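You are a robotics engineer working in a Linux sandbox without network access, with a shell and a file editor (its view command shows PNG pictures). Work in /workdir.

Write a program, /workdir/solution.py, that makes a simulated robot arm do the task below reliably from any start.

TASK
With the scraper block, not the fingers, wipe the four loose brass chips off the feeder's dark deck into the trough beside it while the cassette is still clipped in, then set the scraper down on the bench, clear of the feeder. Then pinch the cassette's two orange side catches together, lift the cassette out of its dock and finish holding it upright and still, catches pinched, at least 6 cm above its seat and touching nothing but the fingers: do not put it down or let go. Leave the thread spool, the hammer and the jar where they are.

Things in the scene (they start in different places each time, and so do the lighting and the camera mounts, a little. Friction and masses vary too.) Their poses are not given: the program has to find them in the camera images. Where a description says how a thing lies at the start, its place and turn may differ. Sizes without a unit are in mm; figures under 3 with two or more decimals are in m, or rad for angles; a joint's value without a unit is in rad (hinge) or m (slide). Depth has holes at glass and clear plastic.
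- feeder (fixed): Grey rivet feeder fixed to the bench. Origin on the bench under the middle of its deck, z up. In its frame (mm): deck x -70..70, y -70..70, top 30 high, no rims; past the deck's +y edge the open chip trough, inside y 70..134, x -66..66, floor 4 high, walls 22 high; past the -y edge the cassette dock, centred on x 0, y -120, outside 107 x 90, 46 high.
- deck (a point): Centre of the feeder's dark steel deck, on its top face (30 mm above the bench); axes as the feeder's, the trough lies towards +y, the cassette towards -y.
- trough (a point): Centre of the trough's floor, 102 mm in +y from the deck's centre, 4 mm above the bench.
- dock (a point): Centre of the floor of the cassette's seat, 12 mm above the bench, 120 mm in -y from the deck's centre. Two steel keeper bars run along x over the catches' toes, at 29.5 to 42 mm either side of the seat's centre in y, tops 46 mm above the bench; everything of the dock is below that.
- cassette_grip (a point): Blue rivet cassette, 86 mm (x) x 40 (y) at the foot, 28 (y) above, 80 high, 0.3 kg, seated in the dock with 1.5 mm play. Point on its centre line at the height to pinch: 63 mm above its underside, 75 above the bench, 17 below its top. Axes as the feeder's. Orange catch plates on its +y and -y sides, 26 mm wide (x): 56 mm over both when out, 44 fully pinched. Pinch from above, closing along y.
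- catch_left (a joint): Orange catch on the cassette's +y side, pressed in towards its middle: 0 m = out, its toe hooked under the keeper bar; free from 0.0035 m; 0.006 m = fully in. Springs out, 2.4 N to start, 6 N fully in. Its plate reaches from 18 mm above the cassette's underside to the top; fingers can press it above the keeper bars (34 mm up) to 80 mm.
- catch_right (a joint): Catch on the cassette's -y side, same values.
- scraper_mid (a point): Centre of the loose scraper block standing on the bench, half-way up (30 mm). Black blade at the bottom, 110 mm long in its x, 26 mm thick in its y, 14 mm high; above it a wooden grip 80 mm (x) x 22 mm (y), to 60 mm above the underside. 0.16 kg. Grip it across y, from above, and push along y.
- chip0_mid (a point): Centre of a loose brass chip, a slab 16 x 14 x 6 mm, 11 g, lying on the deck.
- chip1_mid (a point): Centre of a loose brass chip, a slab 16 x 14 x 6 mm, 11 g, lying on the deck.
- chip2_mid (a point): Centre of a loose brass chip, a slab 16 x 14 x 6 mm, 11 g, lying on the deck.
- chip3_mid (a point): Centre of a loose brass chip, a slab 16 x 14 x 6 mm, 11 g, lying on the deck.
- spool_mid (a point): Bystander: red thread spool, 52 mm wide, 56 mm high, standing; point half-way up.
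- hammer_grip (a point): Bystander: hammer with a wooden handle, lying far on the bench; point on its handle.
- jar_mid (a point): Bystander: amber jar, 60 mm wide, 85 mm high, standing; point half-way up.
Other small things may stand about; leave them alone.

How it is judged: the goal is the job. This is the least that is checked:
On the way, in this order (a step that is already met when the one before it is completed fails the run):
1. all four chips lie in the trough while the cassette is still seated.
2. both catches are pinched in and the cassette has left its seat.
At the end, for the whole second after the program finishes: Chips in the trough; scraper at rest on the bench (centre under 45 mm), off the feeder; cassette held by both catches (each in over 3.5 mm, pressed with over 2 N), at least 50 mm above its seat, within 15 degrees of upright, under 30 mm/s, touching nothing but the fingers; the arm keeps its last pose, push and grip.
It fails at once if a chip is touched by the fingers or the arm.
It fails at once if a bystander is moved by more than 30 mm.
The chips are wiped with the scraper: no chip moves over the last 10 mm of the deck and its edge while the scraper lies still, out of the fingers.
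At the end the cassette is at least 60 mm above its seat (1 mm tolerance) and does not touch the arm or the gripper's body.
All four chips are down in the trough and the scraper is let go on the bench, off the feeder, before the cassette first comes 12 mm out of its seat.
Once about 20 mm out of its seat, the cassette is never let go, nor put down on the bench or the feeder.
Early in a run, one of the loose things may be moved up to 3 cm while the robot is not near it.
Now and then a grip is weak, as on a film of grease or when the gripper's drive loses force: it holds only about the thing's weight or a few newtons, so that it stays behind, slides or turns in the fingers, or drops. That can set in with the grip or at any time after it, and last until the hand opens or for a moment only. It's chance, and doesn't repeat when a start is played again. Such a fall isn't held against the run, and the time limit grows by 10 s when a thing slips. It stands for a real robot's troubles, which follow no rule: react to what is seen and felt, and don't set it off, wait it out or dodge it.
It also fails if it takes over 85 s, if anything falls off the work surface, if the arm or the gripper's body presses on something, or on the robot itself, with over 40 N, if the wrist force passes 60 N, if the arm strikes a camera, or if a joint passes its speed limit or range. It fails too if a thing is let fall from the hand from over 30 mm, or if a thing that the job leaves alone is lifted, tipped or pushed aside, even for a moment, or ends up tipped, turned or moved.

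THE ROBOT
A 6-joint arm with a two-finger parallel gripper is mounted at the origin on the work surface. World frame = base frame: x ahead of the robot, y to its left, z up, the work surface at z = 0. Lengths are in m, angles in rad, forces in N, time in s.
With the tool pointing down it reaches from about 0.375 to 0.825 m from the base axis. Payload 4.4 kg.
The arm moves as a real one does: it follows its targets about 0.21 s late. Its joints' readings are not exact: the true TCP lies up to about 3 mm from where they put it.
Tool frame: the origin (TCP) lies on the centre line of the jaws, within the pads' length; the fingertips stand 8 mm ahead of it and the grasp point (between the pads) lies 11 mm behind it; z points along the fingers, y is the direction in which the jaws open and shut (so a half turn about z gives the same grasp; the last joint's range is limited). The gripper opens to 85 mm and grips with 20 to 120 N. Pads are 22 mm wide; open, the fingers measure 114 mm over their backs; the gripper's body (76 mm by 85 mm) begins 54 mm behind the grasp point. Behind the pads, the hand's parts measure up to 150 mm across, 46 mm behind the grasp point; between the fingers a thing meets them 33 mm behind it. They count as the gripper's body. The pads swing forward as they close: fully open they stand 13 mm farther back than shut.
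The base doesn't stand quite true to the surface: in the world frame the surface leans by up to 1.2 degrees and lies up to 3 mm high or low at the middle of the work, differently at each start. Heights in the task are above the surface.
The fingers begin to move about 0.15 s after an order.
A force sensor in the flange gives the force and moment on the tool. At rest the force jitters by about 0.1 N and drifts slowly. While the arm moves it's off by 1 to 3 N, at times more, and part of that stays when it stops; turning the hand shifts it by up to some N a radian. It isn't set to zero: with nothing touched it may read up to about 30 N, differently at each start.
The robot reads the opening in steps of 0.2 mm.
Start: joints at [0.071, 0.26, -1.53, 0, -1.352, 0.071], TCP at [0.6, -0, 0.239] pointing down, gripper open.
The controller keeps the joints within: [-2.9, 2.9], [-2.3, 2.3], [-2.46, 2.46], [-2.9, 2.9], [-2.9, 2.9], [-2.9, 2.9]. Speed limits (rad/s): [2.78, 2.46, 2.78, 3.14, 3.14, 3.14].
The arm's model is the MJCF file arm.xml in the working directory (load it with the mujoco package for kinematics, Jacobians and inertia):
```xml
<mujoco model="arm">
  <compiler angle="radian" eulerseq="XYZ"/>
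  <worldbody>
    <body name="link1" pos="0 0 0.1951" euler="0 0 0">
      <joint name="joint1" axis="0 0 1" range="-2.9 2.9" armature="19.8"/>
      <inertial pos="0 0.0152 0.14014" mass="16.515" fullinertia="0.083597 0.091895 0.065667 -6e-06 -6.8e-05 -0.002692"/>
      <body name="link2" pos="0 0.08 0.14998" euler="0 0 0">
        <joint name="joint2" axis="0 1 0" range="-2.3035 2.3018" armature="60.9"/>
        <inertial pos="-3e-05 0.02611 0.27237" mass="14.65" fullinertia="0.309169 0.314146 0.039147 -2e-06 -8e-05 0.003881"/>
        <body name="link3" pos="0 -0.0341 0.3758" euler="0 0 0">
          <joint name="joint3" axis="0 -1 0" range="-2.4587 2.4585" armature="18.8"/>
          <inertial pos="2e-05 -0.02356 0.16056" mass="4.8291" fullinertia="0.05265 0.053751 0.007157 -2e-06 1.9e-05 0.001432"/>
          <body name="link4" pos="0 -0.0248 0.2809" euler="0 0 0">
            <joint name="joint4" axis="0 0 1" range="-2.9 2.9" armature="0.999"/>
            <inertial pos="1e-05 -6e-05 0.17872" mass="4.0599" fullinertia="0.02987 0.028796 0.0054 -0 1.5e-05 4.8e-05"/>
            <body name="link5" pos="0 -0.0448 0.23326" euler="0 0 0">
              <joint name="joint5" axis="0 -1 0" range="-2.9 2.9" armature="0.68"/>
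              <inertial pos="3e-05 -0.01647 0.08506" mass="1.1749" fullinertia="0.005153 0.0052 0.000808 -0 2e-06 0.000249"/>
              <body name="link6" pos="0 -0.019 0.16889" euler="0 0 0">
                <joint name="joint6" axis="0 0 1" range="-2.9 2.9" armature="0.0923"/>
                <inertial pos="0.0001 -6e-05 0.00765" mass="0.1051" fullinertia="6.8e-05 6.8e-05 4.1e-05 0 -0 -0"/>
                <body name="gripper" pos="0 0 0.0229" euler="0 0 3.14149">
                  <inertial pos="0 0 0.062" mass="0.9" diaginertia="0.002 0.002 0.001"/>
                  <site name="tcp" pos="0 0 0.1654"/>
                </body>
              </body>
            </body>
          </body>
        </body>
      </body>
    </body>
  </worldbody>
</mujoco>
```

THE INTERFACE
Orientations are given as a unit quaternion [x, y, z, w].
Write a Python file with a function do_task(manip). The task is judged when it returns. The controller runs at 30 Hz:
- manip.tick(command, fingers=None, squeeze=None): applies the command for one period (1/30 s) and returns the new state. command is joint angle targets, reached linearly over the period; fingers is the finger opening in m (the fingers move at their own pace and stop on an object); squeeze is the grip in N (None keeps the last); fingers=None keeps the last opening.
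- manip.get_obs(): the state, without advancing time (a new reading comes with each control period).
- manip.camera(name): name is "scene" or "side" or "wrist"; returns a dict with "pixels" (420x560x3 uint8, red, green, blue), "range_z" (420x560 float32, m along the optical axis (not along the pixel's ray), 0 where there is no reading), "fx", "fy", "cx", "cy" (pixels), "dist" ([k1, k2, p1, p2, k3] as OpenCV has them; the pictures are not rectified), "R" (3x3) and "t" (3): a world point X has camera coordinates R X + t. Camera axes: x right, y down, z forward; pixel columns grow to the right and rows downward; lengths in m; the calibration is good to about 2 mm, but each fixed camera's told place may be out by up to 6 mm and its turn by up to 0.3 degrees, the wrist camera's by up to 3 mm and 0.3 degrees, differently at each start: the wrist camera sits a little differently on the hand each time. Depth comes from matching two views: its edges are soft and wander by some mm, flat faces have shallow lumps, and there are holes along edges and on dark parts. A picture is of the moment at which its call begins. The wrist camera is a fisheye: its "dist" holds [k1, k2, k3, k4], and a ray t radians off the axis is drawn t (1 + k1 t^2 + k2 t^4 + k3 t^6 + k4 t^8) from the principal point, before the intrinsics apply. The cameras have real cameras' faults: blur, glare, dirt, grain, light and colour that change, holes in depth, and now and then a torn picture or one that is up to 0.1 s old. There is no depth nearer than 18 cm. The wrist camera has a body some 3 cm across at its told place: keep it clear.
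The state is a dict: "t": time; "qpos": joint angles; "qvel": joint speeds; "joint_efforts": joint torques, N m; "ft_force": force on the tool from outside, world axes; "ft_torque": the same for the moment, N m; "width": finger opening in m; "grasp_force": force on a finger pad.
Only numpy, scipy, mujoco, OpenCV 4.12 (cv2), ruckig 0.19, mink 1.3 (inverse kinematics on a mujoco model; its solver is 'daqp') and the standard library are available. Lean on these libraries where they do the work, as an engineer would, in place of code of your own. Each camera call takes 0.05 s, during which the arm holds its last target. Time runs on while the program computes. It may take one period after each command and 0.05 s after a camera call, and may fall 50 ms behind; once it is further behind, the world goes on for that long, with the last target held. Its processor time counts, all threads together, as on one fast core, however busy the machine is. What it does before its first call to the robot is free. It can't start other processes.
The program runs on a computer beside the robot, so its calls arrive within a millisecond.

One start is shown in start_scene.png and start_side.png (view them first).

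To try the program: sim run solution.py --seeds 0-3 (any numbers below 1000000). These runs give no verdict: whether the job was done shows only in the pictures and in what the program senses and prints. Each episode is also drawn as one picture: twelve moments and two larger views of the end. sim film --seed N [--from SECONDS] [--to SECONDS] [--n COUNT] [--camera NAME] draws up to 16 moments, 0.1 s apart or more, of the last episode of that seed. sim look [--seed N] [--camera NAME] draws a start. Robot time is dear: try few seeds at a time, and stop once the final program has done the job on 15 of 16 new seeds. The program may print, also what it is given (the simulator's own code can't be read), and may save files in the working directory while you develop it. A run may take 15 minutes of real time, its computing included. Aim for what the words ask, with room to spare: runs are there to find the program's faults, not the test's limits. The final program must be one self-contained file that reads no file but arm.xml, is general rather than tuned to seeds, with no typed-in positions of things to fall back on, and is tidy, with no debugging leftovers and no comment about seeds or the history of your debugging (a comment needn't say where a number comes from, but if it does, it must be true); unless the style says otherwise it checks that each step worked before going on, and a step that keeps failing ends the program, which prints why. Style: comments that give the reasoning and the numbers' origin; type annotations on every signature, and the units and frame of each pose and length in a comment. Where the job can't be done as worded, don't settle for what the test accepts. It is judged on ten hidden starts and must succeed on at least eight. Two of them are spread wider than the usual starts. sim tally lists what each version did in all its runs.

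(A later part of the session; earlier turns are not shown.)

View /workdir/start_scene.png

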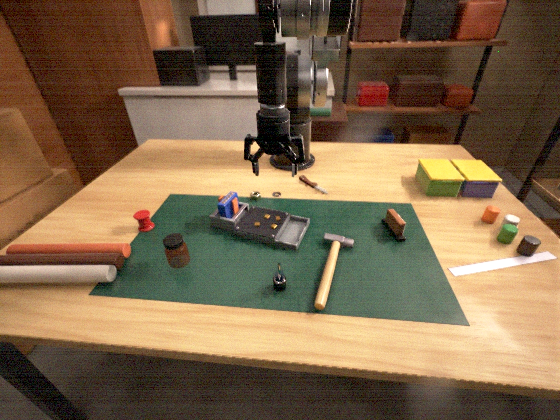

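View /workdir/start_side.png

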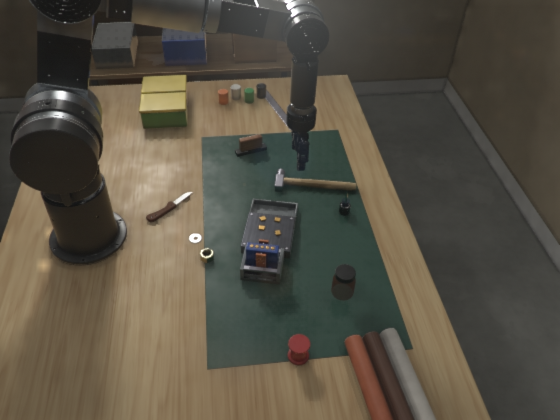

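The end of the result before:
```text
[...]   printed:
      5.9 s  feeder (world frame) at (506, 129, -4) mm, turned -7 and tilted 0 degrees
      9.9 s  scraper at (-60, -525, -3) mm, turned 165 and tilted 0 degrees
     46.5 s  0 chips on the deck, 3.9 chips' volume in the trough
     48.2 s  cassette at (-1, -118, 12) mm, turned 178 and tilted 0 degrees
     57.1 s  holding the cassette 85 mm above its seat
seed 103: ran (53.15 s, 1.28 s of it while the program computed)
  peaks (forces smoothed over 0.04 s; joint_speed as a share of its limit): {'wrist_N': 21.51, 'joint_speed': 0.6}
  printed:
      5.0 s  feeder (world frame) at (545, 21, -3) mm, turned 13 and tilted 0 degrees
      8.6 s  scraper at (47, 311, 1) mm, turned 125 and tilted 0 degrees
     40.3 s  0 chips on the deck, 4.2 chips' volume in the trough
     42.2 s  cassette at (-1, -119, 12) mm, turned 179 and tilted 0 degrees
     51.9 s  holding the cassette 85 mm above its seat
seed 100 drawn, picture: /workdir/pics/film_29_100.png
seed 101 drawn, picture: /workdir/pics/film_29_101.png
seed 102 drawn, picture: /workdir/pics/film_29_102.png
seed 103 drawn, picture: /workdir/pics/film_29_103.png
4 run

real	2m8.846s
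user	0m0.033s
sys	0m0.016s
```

```bash
cd /workdir; md5sum solution.py; sim run solution.py --seeds 104-109; cat > mont.py <<'E'
import cv2,sys,glob,numpy as np,os
ims=[]
for s in sys.argv[1:]:
    f=max(glob.glob(f'pics/film_*_{s}.png'),key=os.path.getmtime);im=cv2.imread(f)
    a=np.vstack([np.hstack([cv2.resize(im[:225,:300],(450,337)),cv2.resize(im[450:675,900:],(450,337))]),cv2.resize(im[675:],(900,337))])
    cv2.putText(a,s,(400,30),0,1,(0,0,255),2);ims.append(a)
cv2.imwrite('v0.png',np.vstack([np.hstack(ims[k:k+2]) for k in range(0,len(ims),2)]))
E
python mont.py 100 101 102 103; cp v0.png v1.png; python mont.py 104 105 106 107 108 109
```

View /workdir/v1.png

View /workdir/v0.png

```text
1d77743afa49785952dc512aadc433ff  solution.py
seed 104: ran (52.02 s, 1.28 s of it while the program computed)
  peaks (forces smoothed over 0.04 s; joint_speed as a share of its limit): {'wrist_N': 22.89, 'joint_speed': 0.66}
  printed:
      5.3 s  feeder (world frame) at (504, 10, -0) mm, turned -13 and tilted 1 degrees
      9.1 s  scraper at (-56, 215, 1) mm, turned -177 and tilted 0 degrees
     39.5 s  0 chips on the deck, 4.0 chips' volume in the trough
     41.0 s  cassette at (-1, -122, 12) mm, turned -179 and tilted 0 degrees
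     50.7 s  holding the cassette 85 mm above its seat
seed 105: ran (53.5 s, 1.43 s of it while the program computed)
  peaks (forces smoothed over 0.04 s; joint_speed as a share of its limit): {'wrist_N': 11.36, 'joint_speed': 0.57}
  printed:
      5.8 s  feeder (world frame) at (443, 12, 3) mm, turned 0 and tilted 1 degrees
      9.5 s  scraper at (9, 387, 1) mm, turned 170 and tilted 0 degrees
     41.6 s  0 chips on the deck, 3.9 chips' volume in the trough
     43.4 s  cassette at (-3, -121, 12) mm, turned -179 and tilted 0 degrees
     52.2 s  holding the cassette 85 mm above its seat
seed 106: ran (61.5 s, 1.57 s of it while the program computed)
  peaks (forces smoothed over 0.04 s; joint_speed as a share of its limit): {'wrist_N': 22.52, 'joint_speed': 0.58}
  printed:
      5.6 s  feeder (world frame) at (597, 55, 1) mm, turned -1 and tilted 1 degrees
      9.2 s  scraper at (-77, -426, -2) mm, turned -176 and tilted 0 degrees
     14.0 s  the scraper slipped out of the fingers
     15.3 s  scraper at (-78, -430, -2) mm, turned -177 and tilted 0 degrees
     49.1 s  0 chips on the deck, 4.0 chips' volume in the trough
     50.6 s  cassette at (0, -121, 12) mm, turned -179 and tilted 0 degrees
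     60.2 s  holding the cassette 85 mm above its seat
seed 107: ran (54.84 s, 1.27 s of it while the program computed)
  peaks (forces smoothed over 0.04 s; joint_speed as a share of its limit): {'wrist_N': 10.67, 'joint_speed': 0.73}
  printed:
      5.6 s  feeder (world frame) at (464, 61, -2) mm, turned 8 and tilted 1 degrees
      9.2 s  scraper at (0, -423, -2) mm, turned 155 and tilted 0 degrees
     42.7 s  0 chips on the deck, 4.0 chips' volume in the trough
     44.5 s  cassette at (-0, -122, 12) mm, turned -180 and tilted 0 degrees
     53.5 s  holding the cassette 85 mm above its seat
seed 108: ran (54.63 s, 1.19 s of it while the program computed)
  peaks (forces smoothed over 0.04 s; joint_speed as a share of its limit): {'wrist_N': 11.1, 'joint_speed': 0.57}
  printed:
      5.2 s  feeder (world frame) at (462, -14, -1) mm, turned -5 and tilted 1 degrees
      8.8 s  scraper at (-51, -275, -1) mm, turned -159 and tilted 0 degrees
     43.1 s  0 chips on the deck, 3.8 chips' volume in the trough
     44.6 s  cassette at (-0, -120, 12) mm, turned -180 and tilted 0 degrees
     53.3 s  holding the cassette 85 mm above its seat
seed 109: ran (59.02 s, 1.08 s of it while the program computed)
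  peaks (forces smoothed over 0.04 s; joint_speed as a share of its limit): {'wrist_N': 24.32, 'joint_speed': 0.68}
  printed:
      5.2 s  feeder (world frame) at (603, 11, 2) mm, turned -6 and tilted 1 degrees
      9.3 s  scraper at (22, -406, -2) mm, turned -142 and tilted 0 degrees
     46.2 s  0 chips on the deck, 4.1 chips' volume in the trough
     48.2 s  cassette at (-0, -118, 12) mm, turned 178 and tilted 0 degrees
     57.7 s  holding the cassette 85 mm above its seat
seed 104 drawn, picture: /workdir/pics/film_35_104.png
seed 105 drawn, picture: /workdir/pics/film_35_105.png
seed 106 drawn, picture: /workdir/pics/film_35_106.png
seed 107 drawn, picture: /workdir/pics/film_35_107.png
seed 108 drawn, picture: /workdir/pics/film_35_108.png
seed 109 drawn, picture: /workdir/pics/film_35_109.png
6 run
```

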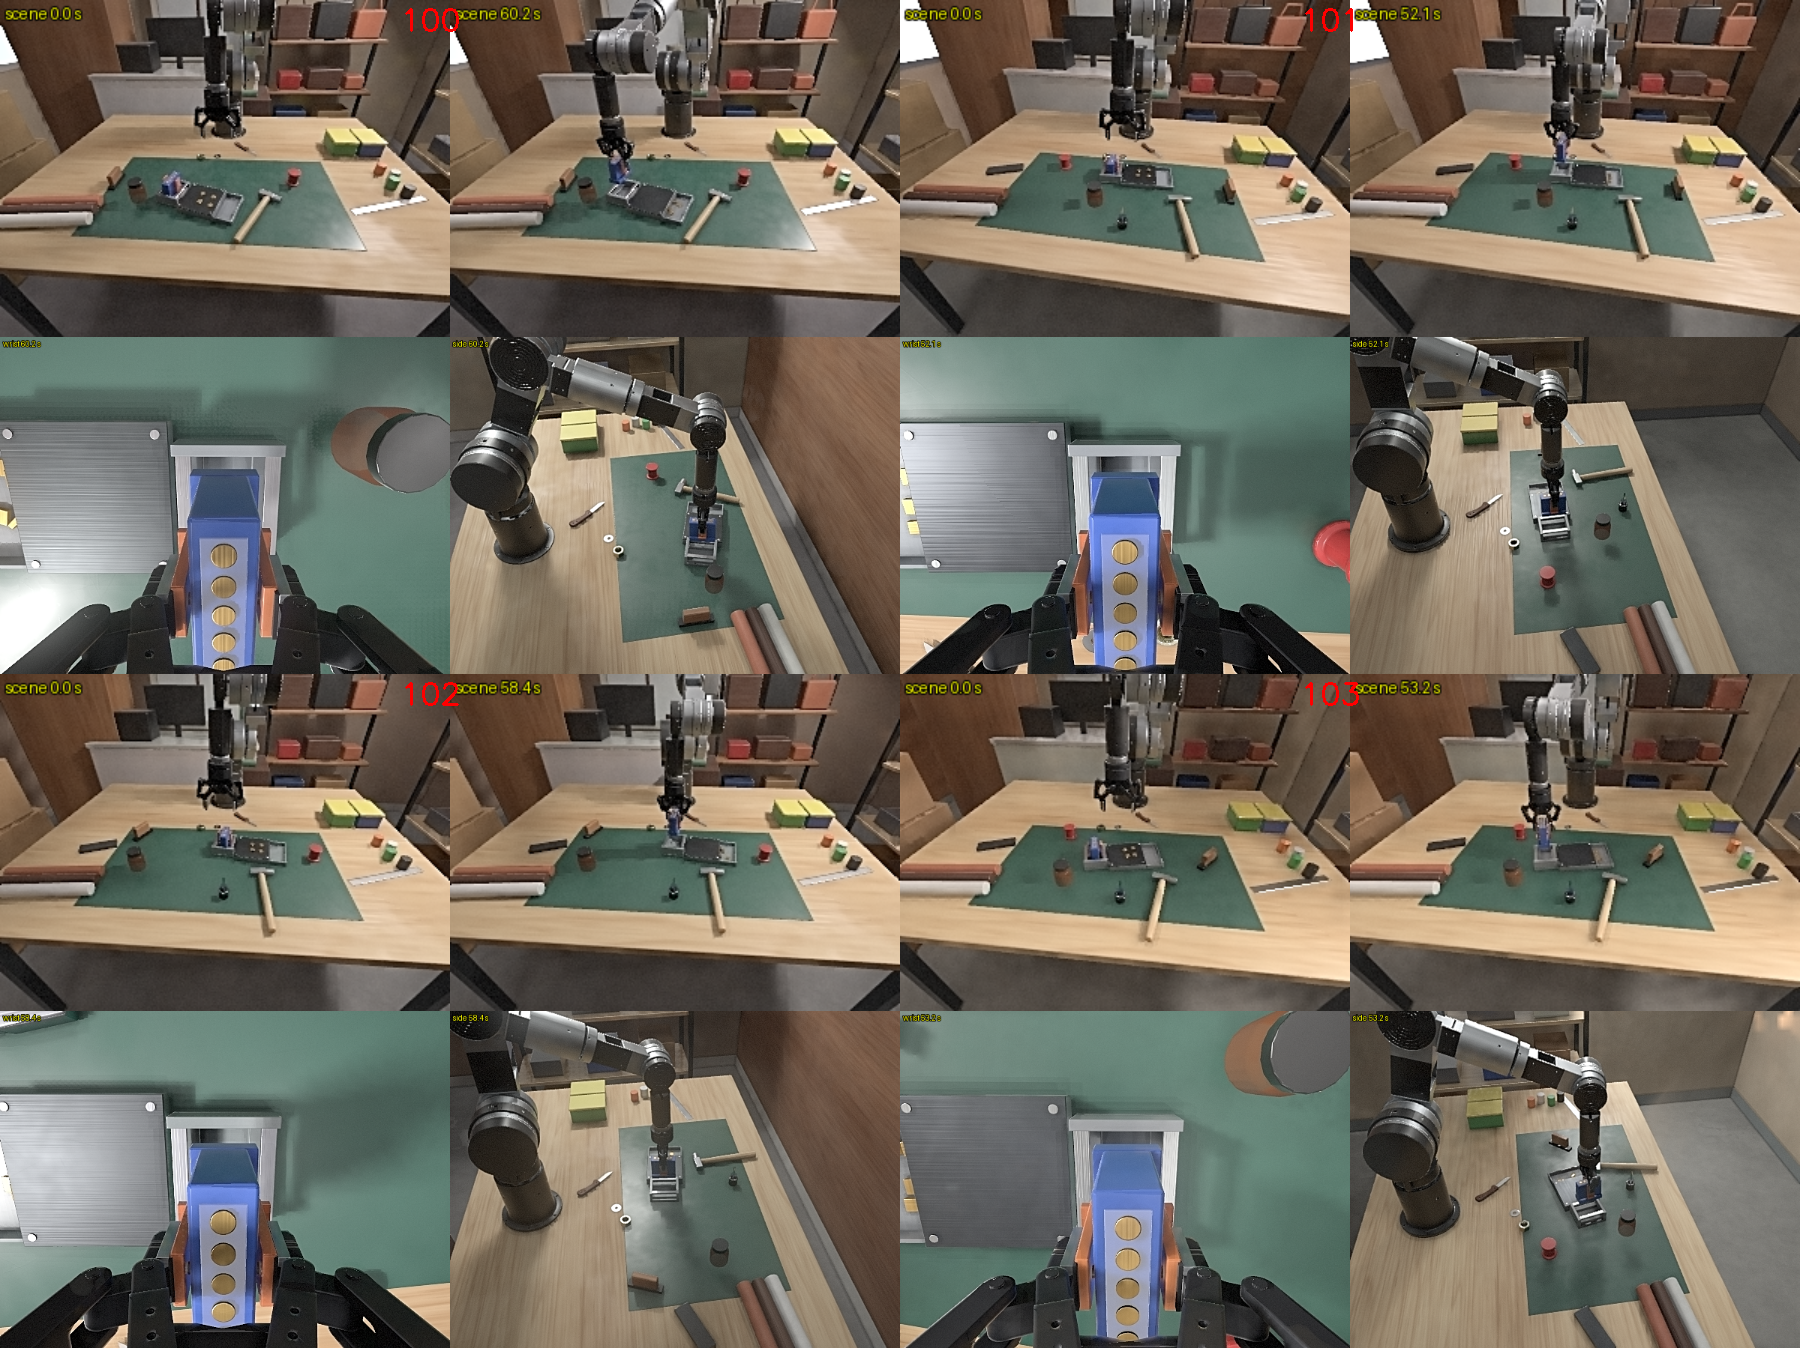

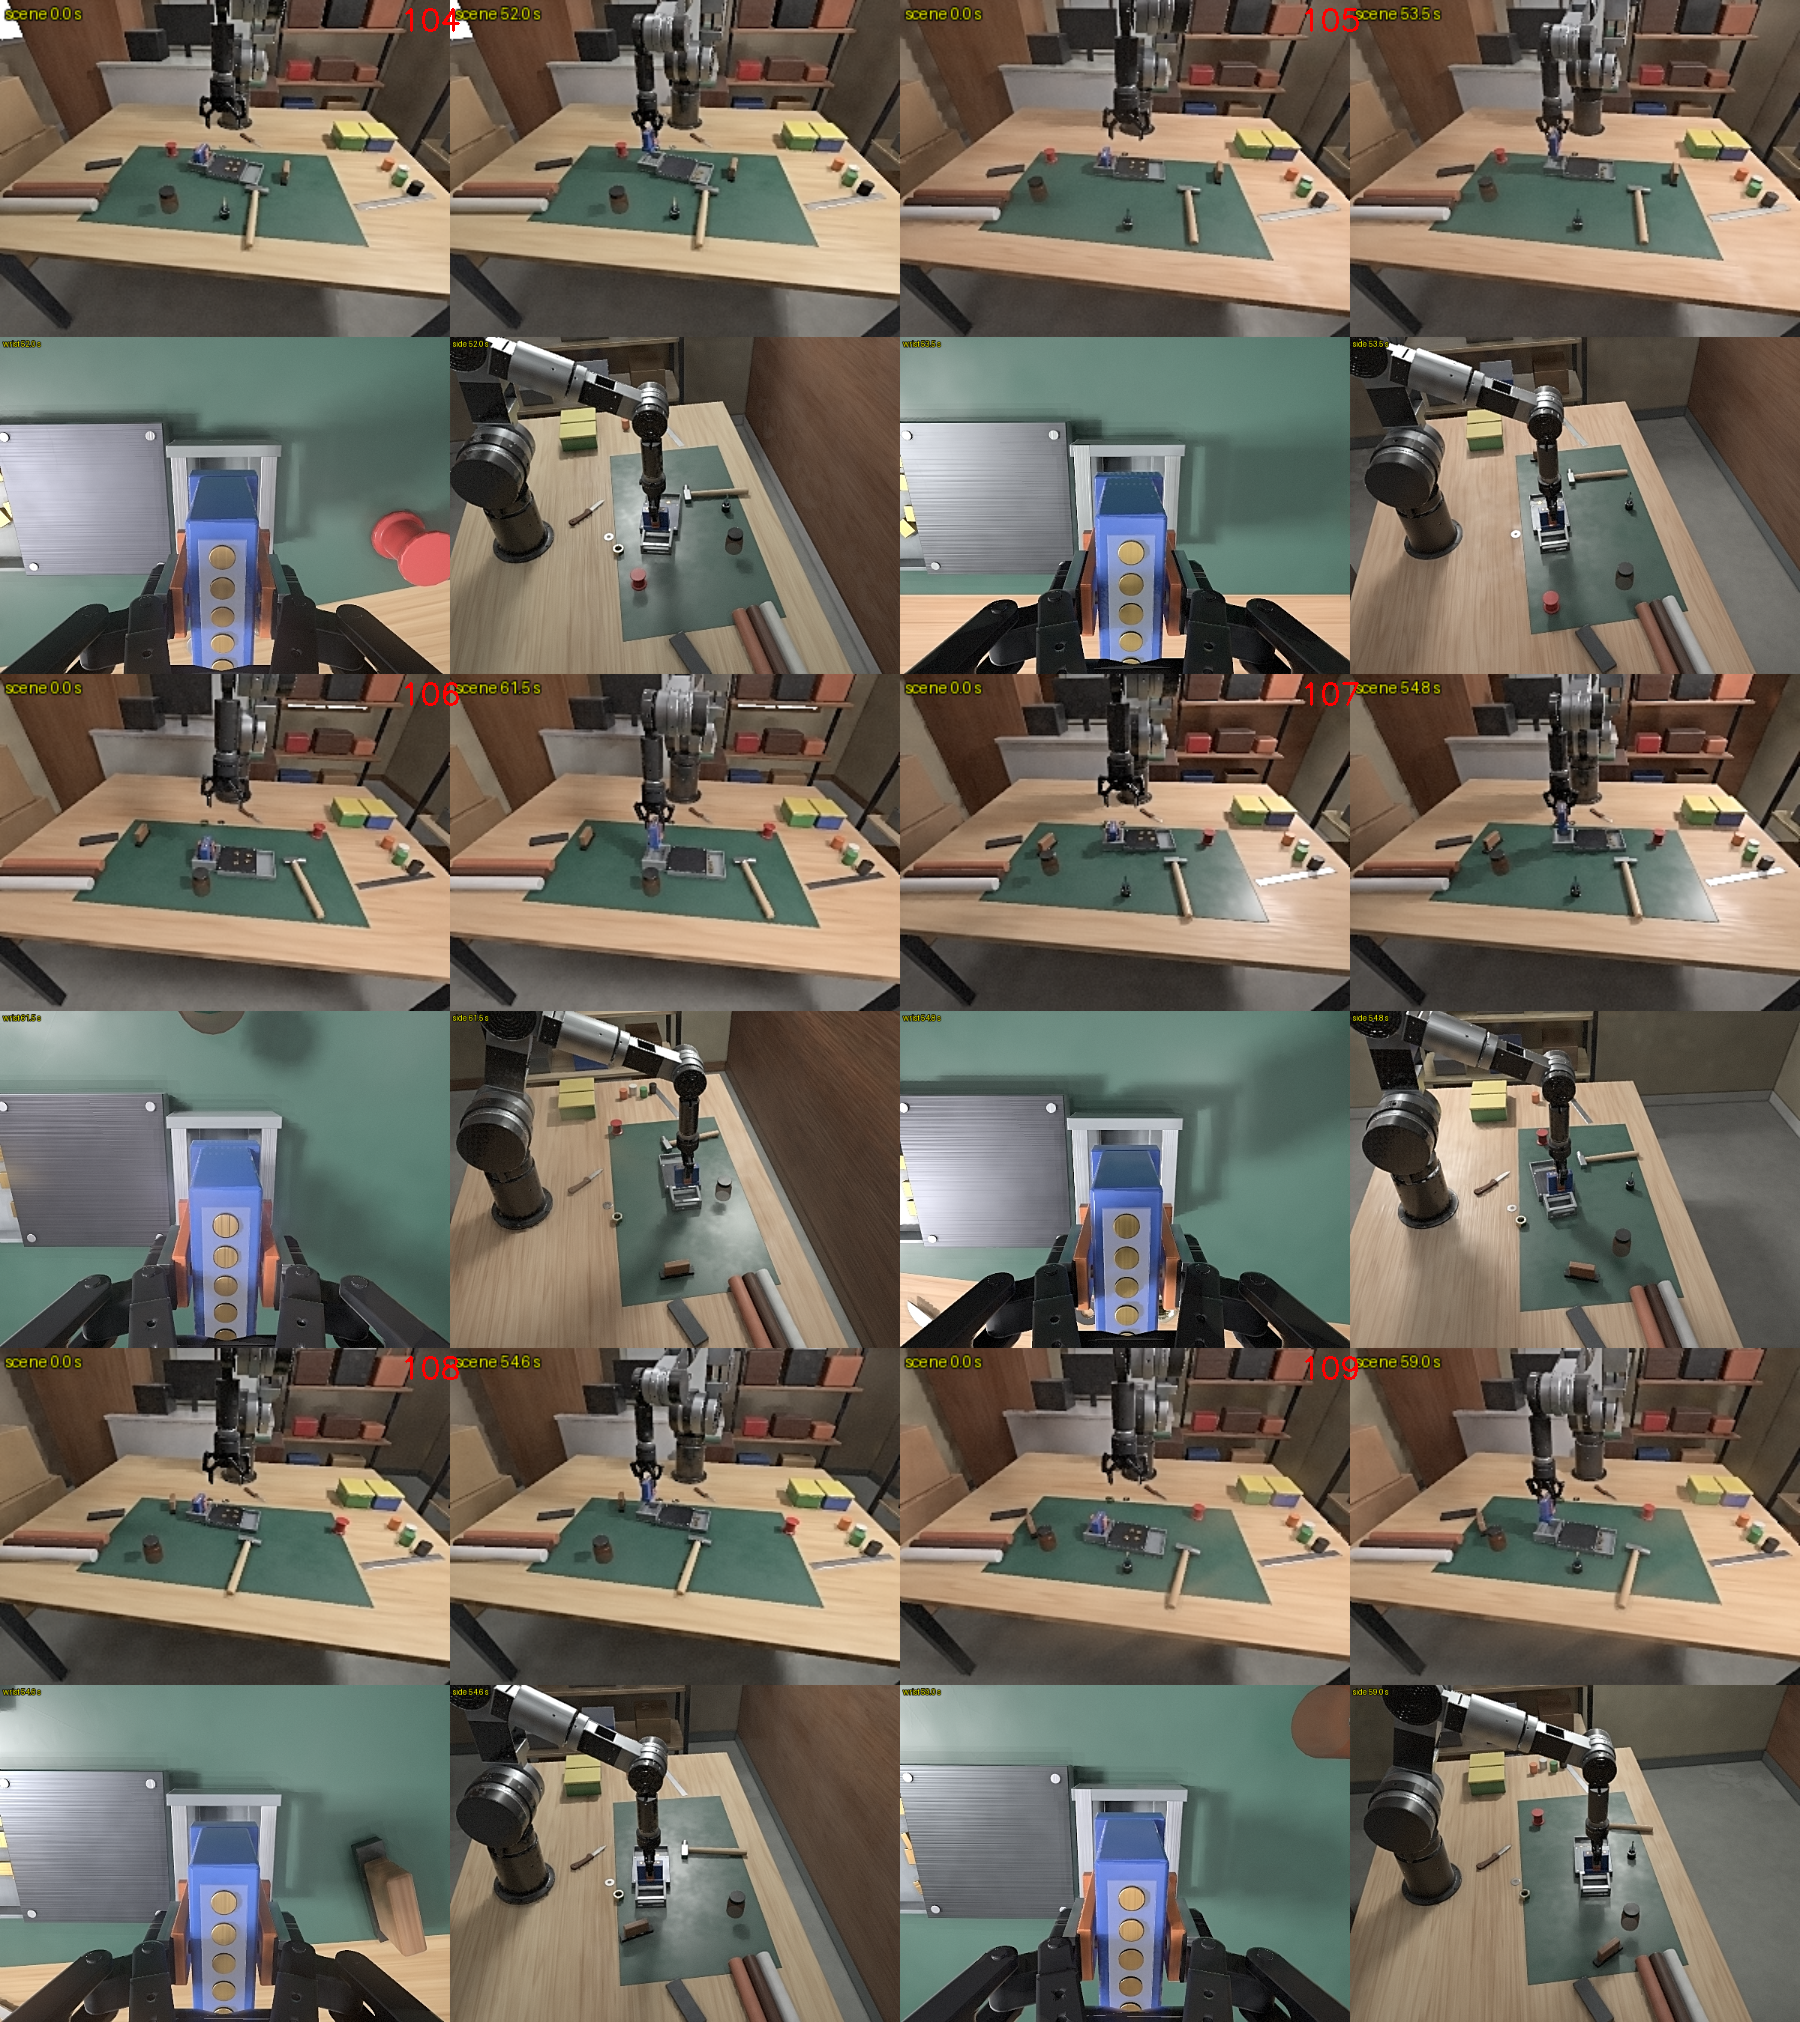

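```bash
cd /workdir; sim run solution.py --seeds 110-115; python mont.py 110 111 112 113 114 115; md5sum solution.py; sim tally | tail -30
```

View /workdir/v0.png

```text
seed 110: ran (57.26 s, 1.96 s of it while the program computed)
  peaks (forces smoothed over 0.04 s; joint_speed as a share of its limit): {'wrist_N': 21.85, 'joint_speed': 0.65}
  printed:
      6.1 s  feeder (world frame) at (577, -60, 1) mm, turned -0 and tilted 1 degrees
     10.4 s  scraper at (-11, -349, -2) mm, turned -154 and tilted 0 degrees
     44.6 s  0 chips on the deck, 3.9 chips' volume in the trough
     46.4 s  cassette at (-1, -119, 12) mm, turned 180 and tilted 0 degrees
     56.0 s  holding the cassette 85 mm above its seat
seed 111: ran (55.59 s, 2.29 s of it while the program computed)
  peaks (forces smoothed over 0.04 s; joint_speed as a share of its limit): {'wrist_N': 23.77, 'joint_speed': 0.68}
  printed:
      6.3 s  feeder (world frame) at (501, -72, 3) mm, turned 6 and tilted 1 degrees
      9.8 s  scraper at (-35, -263, -1) mm, turned 136 and tilted 0 degrees
     42.8 s  0 chips on the deck, 3.6 chips' volume in the trough
     44.6 s  cassette at (-1, -121, 12) mm, turned 179 and tilted 0 degrees
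     54.3 s  holding the cassette 85 mm above its seat
seed 112: ran (54.36 s, 1.89 s of it while the program computed)
  peaks (forces smoothed over 0.04 s; joint_speed as a share of its limit): {'wrist_N': 11.57, 'joint_speed': 0.57}
  printed:
      5.8 s  feeder (world frame) at (540, 62, -3) mm, turned -17 and tilted 1 degrees
      9.5 s  scraper at (30, -410, -2) mm, turned -161 and tilted 0 degrees
     42.5 s  0 chips on the deck, 4.7 chips' volume in the trough
     44.2 s  cassette at (-1, -119, 12) mm, turned 180 and tilted 0 degrees
     53.1 s  holding the cassette 85 mm above its seat
seed 113: ran (56.78 s, 1.85 s of it while the program computed)
  peaks (forces smoothed over 0.04 s; joint_speed as a share of its limit): {'wrist_N': 22.05, 'joint_speed': 0.66}
  printed:
      6.0 s  feeder (world frame) at (505, -80, 2) mm, turned 4 and tilted 1 degrees
      9.5 s  scraper at (-49, -248, -2) mm, turned 171 and tilted 0 degrees
     42.6 s  0 chips on the deck, 3.8 chips' volume in the trough
     44.5 s  cassette at (-2, -118, 12) mm, turned -180 and tilted 0 degrees
     55.5 s  holding the cassette 85 mm above its seat
seed 114: ran (53.39 s, 0.89 s of it while the program computed)
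  peaks (forces smoothed over 0.04 s; joint_speed as a share of its limit): {'wrist_N': 22.31, 'joint_speed': 0.71}
  printed:
      4.9 s  feeder (world frame) at (531, -28, -4) mm, turned 7 and tilted 1 degrees
      8.5 s  scraper at (-121, -304, -2) mm, turned 140 and tilted 0 degrees
     40.8 s  0 chips on the deck, 4.3 chips' volume in the trough
     42.4 s  cassette at (-1, -118, 12) mm, turned 180 and tilted 0 degrees
     52.1 s  holding the cassette 85 mm above its seat
seed 115: ran (50.47 s, 1.0 s of it while the program computed)
  peaks (forces smoothed over 0.04 s; joint_speed as a share of its limit): {'wrist_N': 20.89, 'joint_speed': 0.57}
  printed:
      5.1 s  feeder (world frame) at (474, 66, -5) mm, turned 11 and tilted 1 degrees
      8.9 s  scraper at (179, 210, 1) mm, turned 177 and tilted 0 degrees
     37.7 s  0 chips on the deck, 4.0 chips' volume in the trough
     39.5 s  cassette at (-2, -119, 12) mm, turned -180 and tilted 0 degrees
     49.2 s  holding the cassette 85 mm above its seat
seed 110 drawn, picture: /workdir/pics/film_41_110.png
seed 111 drawn, picture: /workdir/pics/film_41_111.png
seed 112 drawn, picture: /workdir/pics/film_41_112.png
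seed 113 drawn, picture: /workdir/pics/film_41_113.png
seed 114 drawn, picture: /workdir/pics/film_41_114.png
seed 115 drawn, picture: /workdir/pics/film_41_115.png
6 run
1d77743afa49785952dc512aadc433ff  solution.py
version 1, probe.py: 2 runs, on seeds 1-2; peak wrist force 0 N, highest fall 0 mm, largest shift of a thing to be left alone 0 mm
version 2, probe.py: 2 runs, on seeds 4-5; peak wrist force 0 N, highest fall 0 mm, largest shift of a thing to be left alone 0 mm
version 3, dev.py: 8 runs, on seeds 1-2,5-8; peak wrist force 62 N, highest fall 9 mm, largest shift of a thing to be left alone 0 mm
version 4, dev.py: 3 runs, on seeds 2-4; peak wrist force 33 N, highest fall 9 mm, largest shift of a thing to be left alone 0 mm
version 5, injA.py: 3 runs, on seeds 9-11; peak wrist force 29 N, highest fall 49 mm, largest shift of a thing to be left alone 0 mm
version 6, injA.py: 4 runs, on seeds 9-12; peak wrist force 34 N, highest fall 44 mm, largest shift of a thing to be left alone 0 mm
version 7, injB.py: 3 runs, on seeds 12-14; peak wrist force 30 N, highest fall 8 mm, largest shift of a thing to be left alone 0 mm
version 8, solution.py as it stands: 16 runs, on seeds 100-115; peak wrist force 28 N, highest fall 9 mm, largest shift of a thing to be left alone 0 mm
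```

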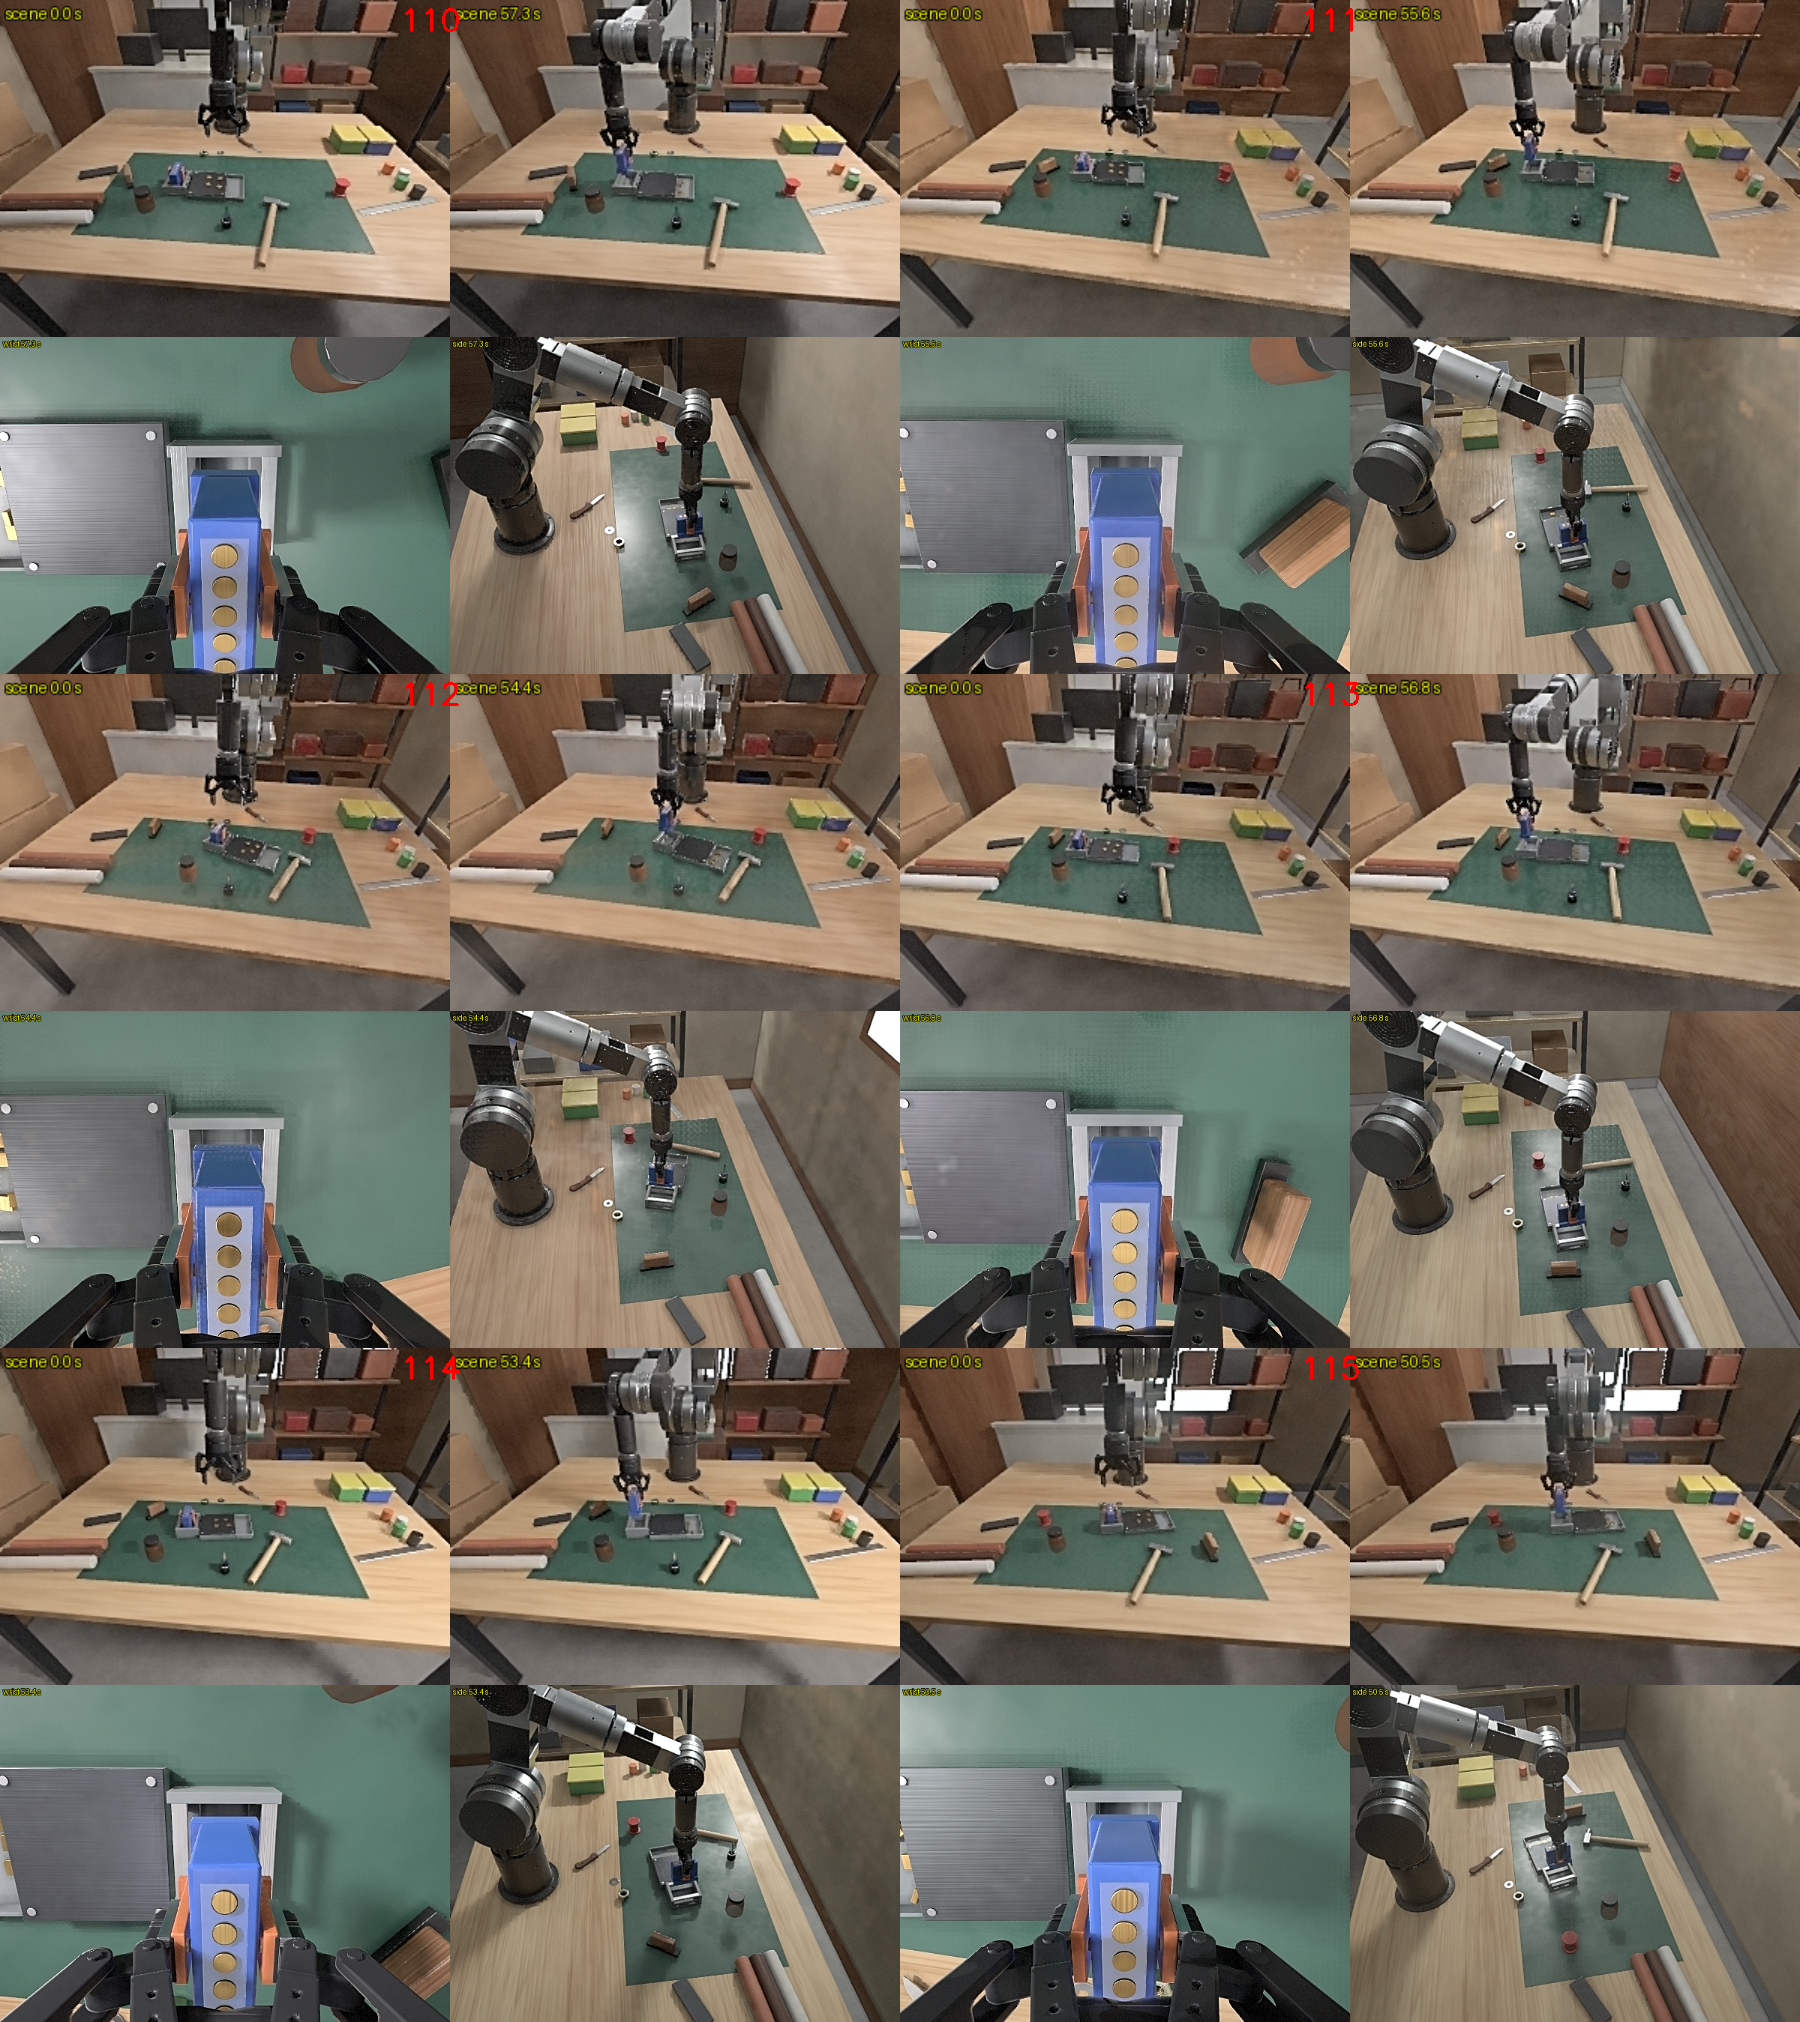

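```bash
cd /workdir; rm -rf data __pycache__ an.py dev.py ed.py idn.py inj*.py lib.py mont.py off.py pk.py probe.py rec.py rp.py tr.py v.py v*.png solution_dbg.py; ls; md5sum solution.py; wc -l solution.py
```

```text
arm.xml
pics
solution.py
start_scene.png
start_side.png
1d77743afa49785952dc512aadc433ff  solution.py
1104 solution.py
```

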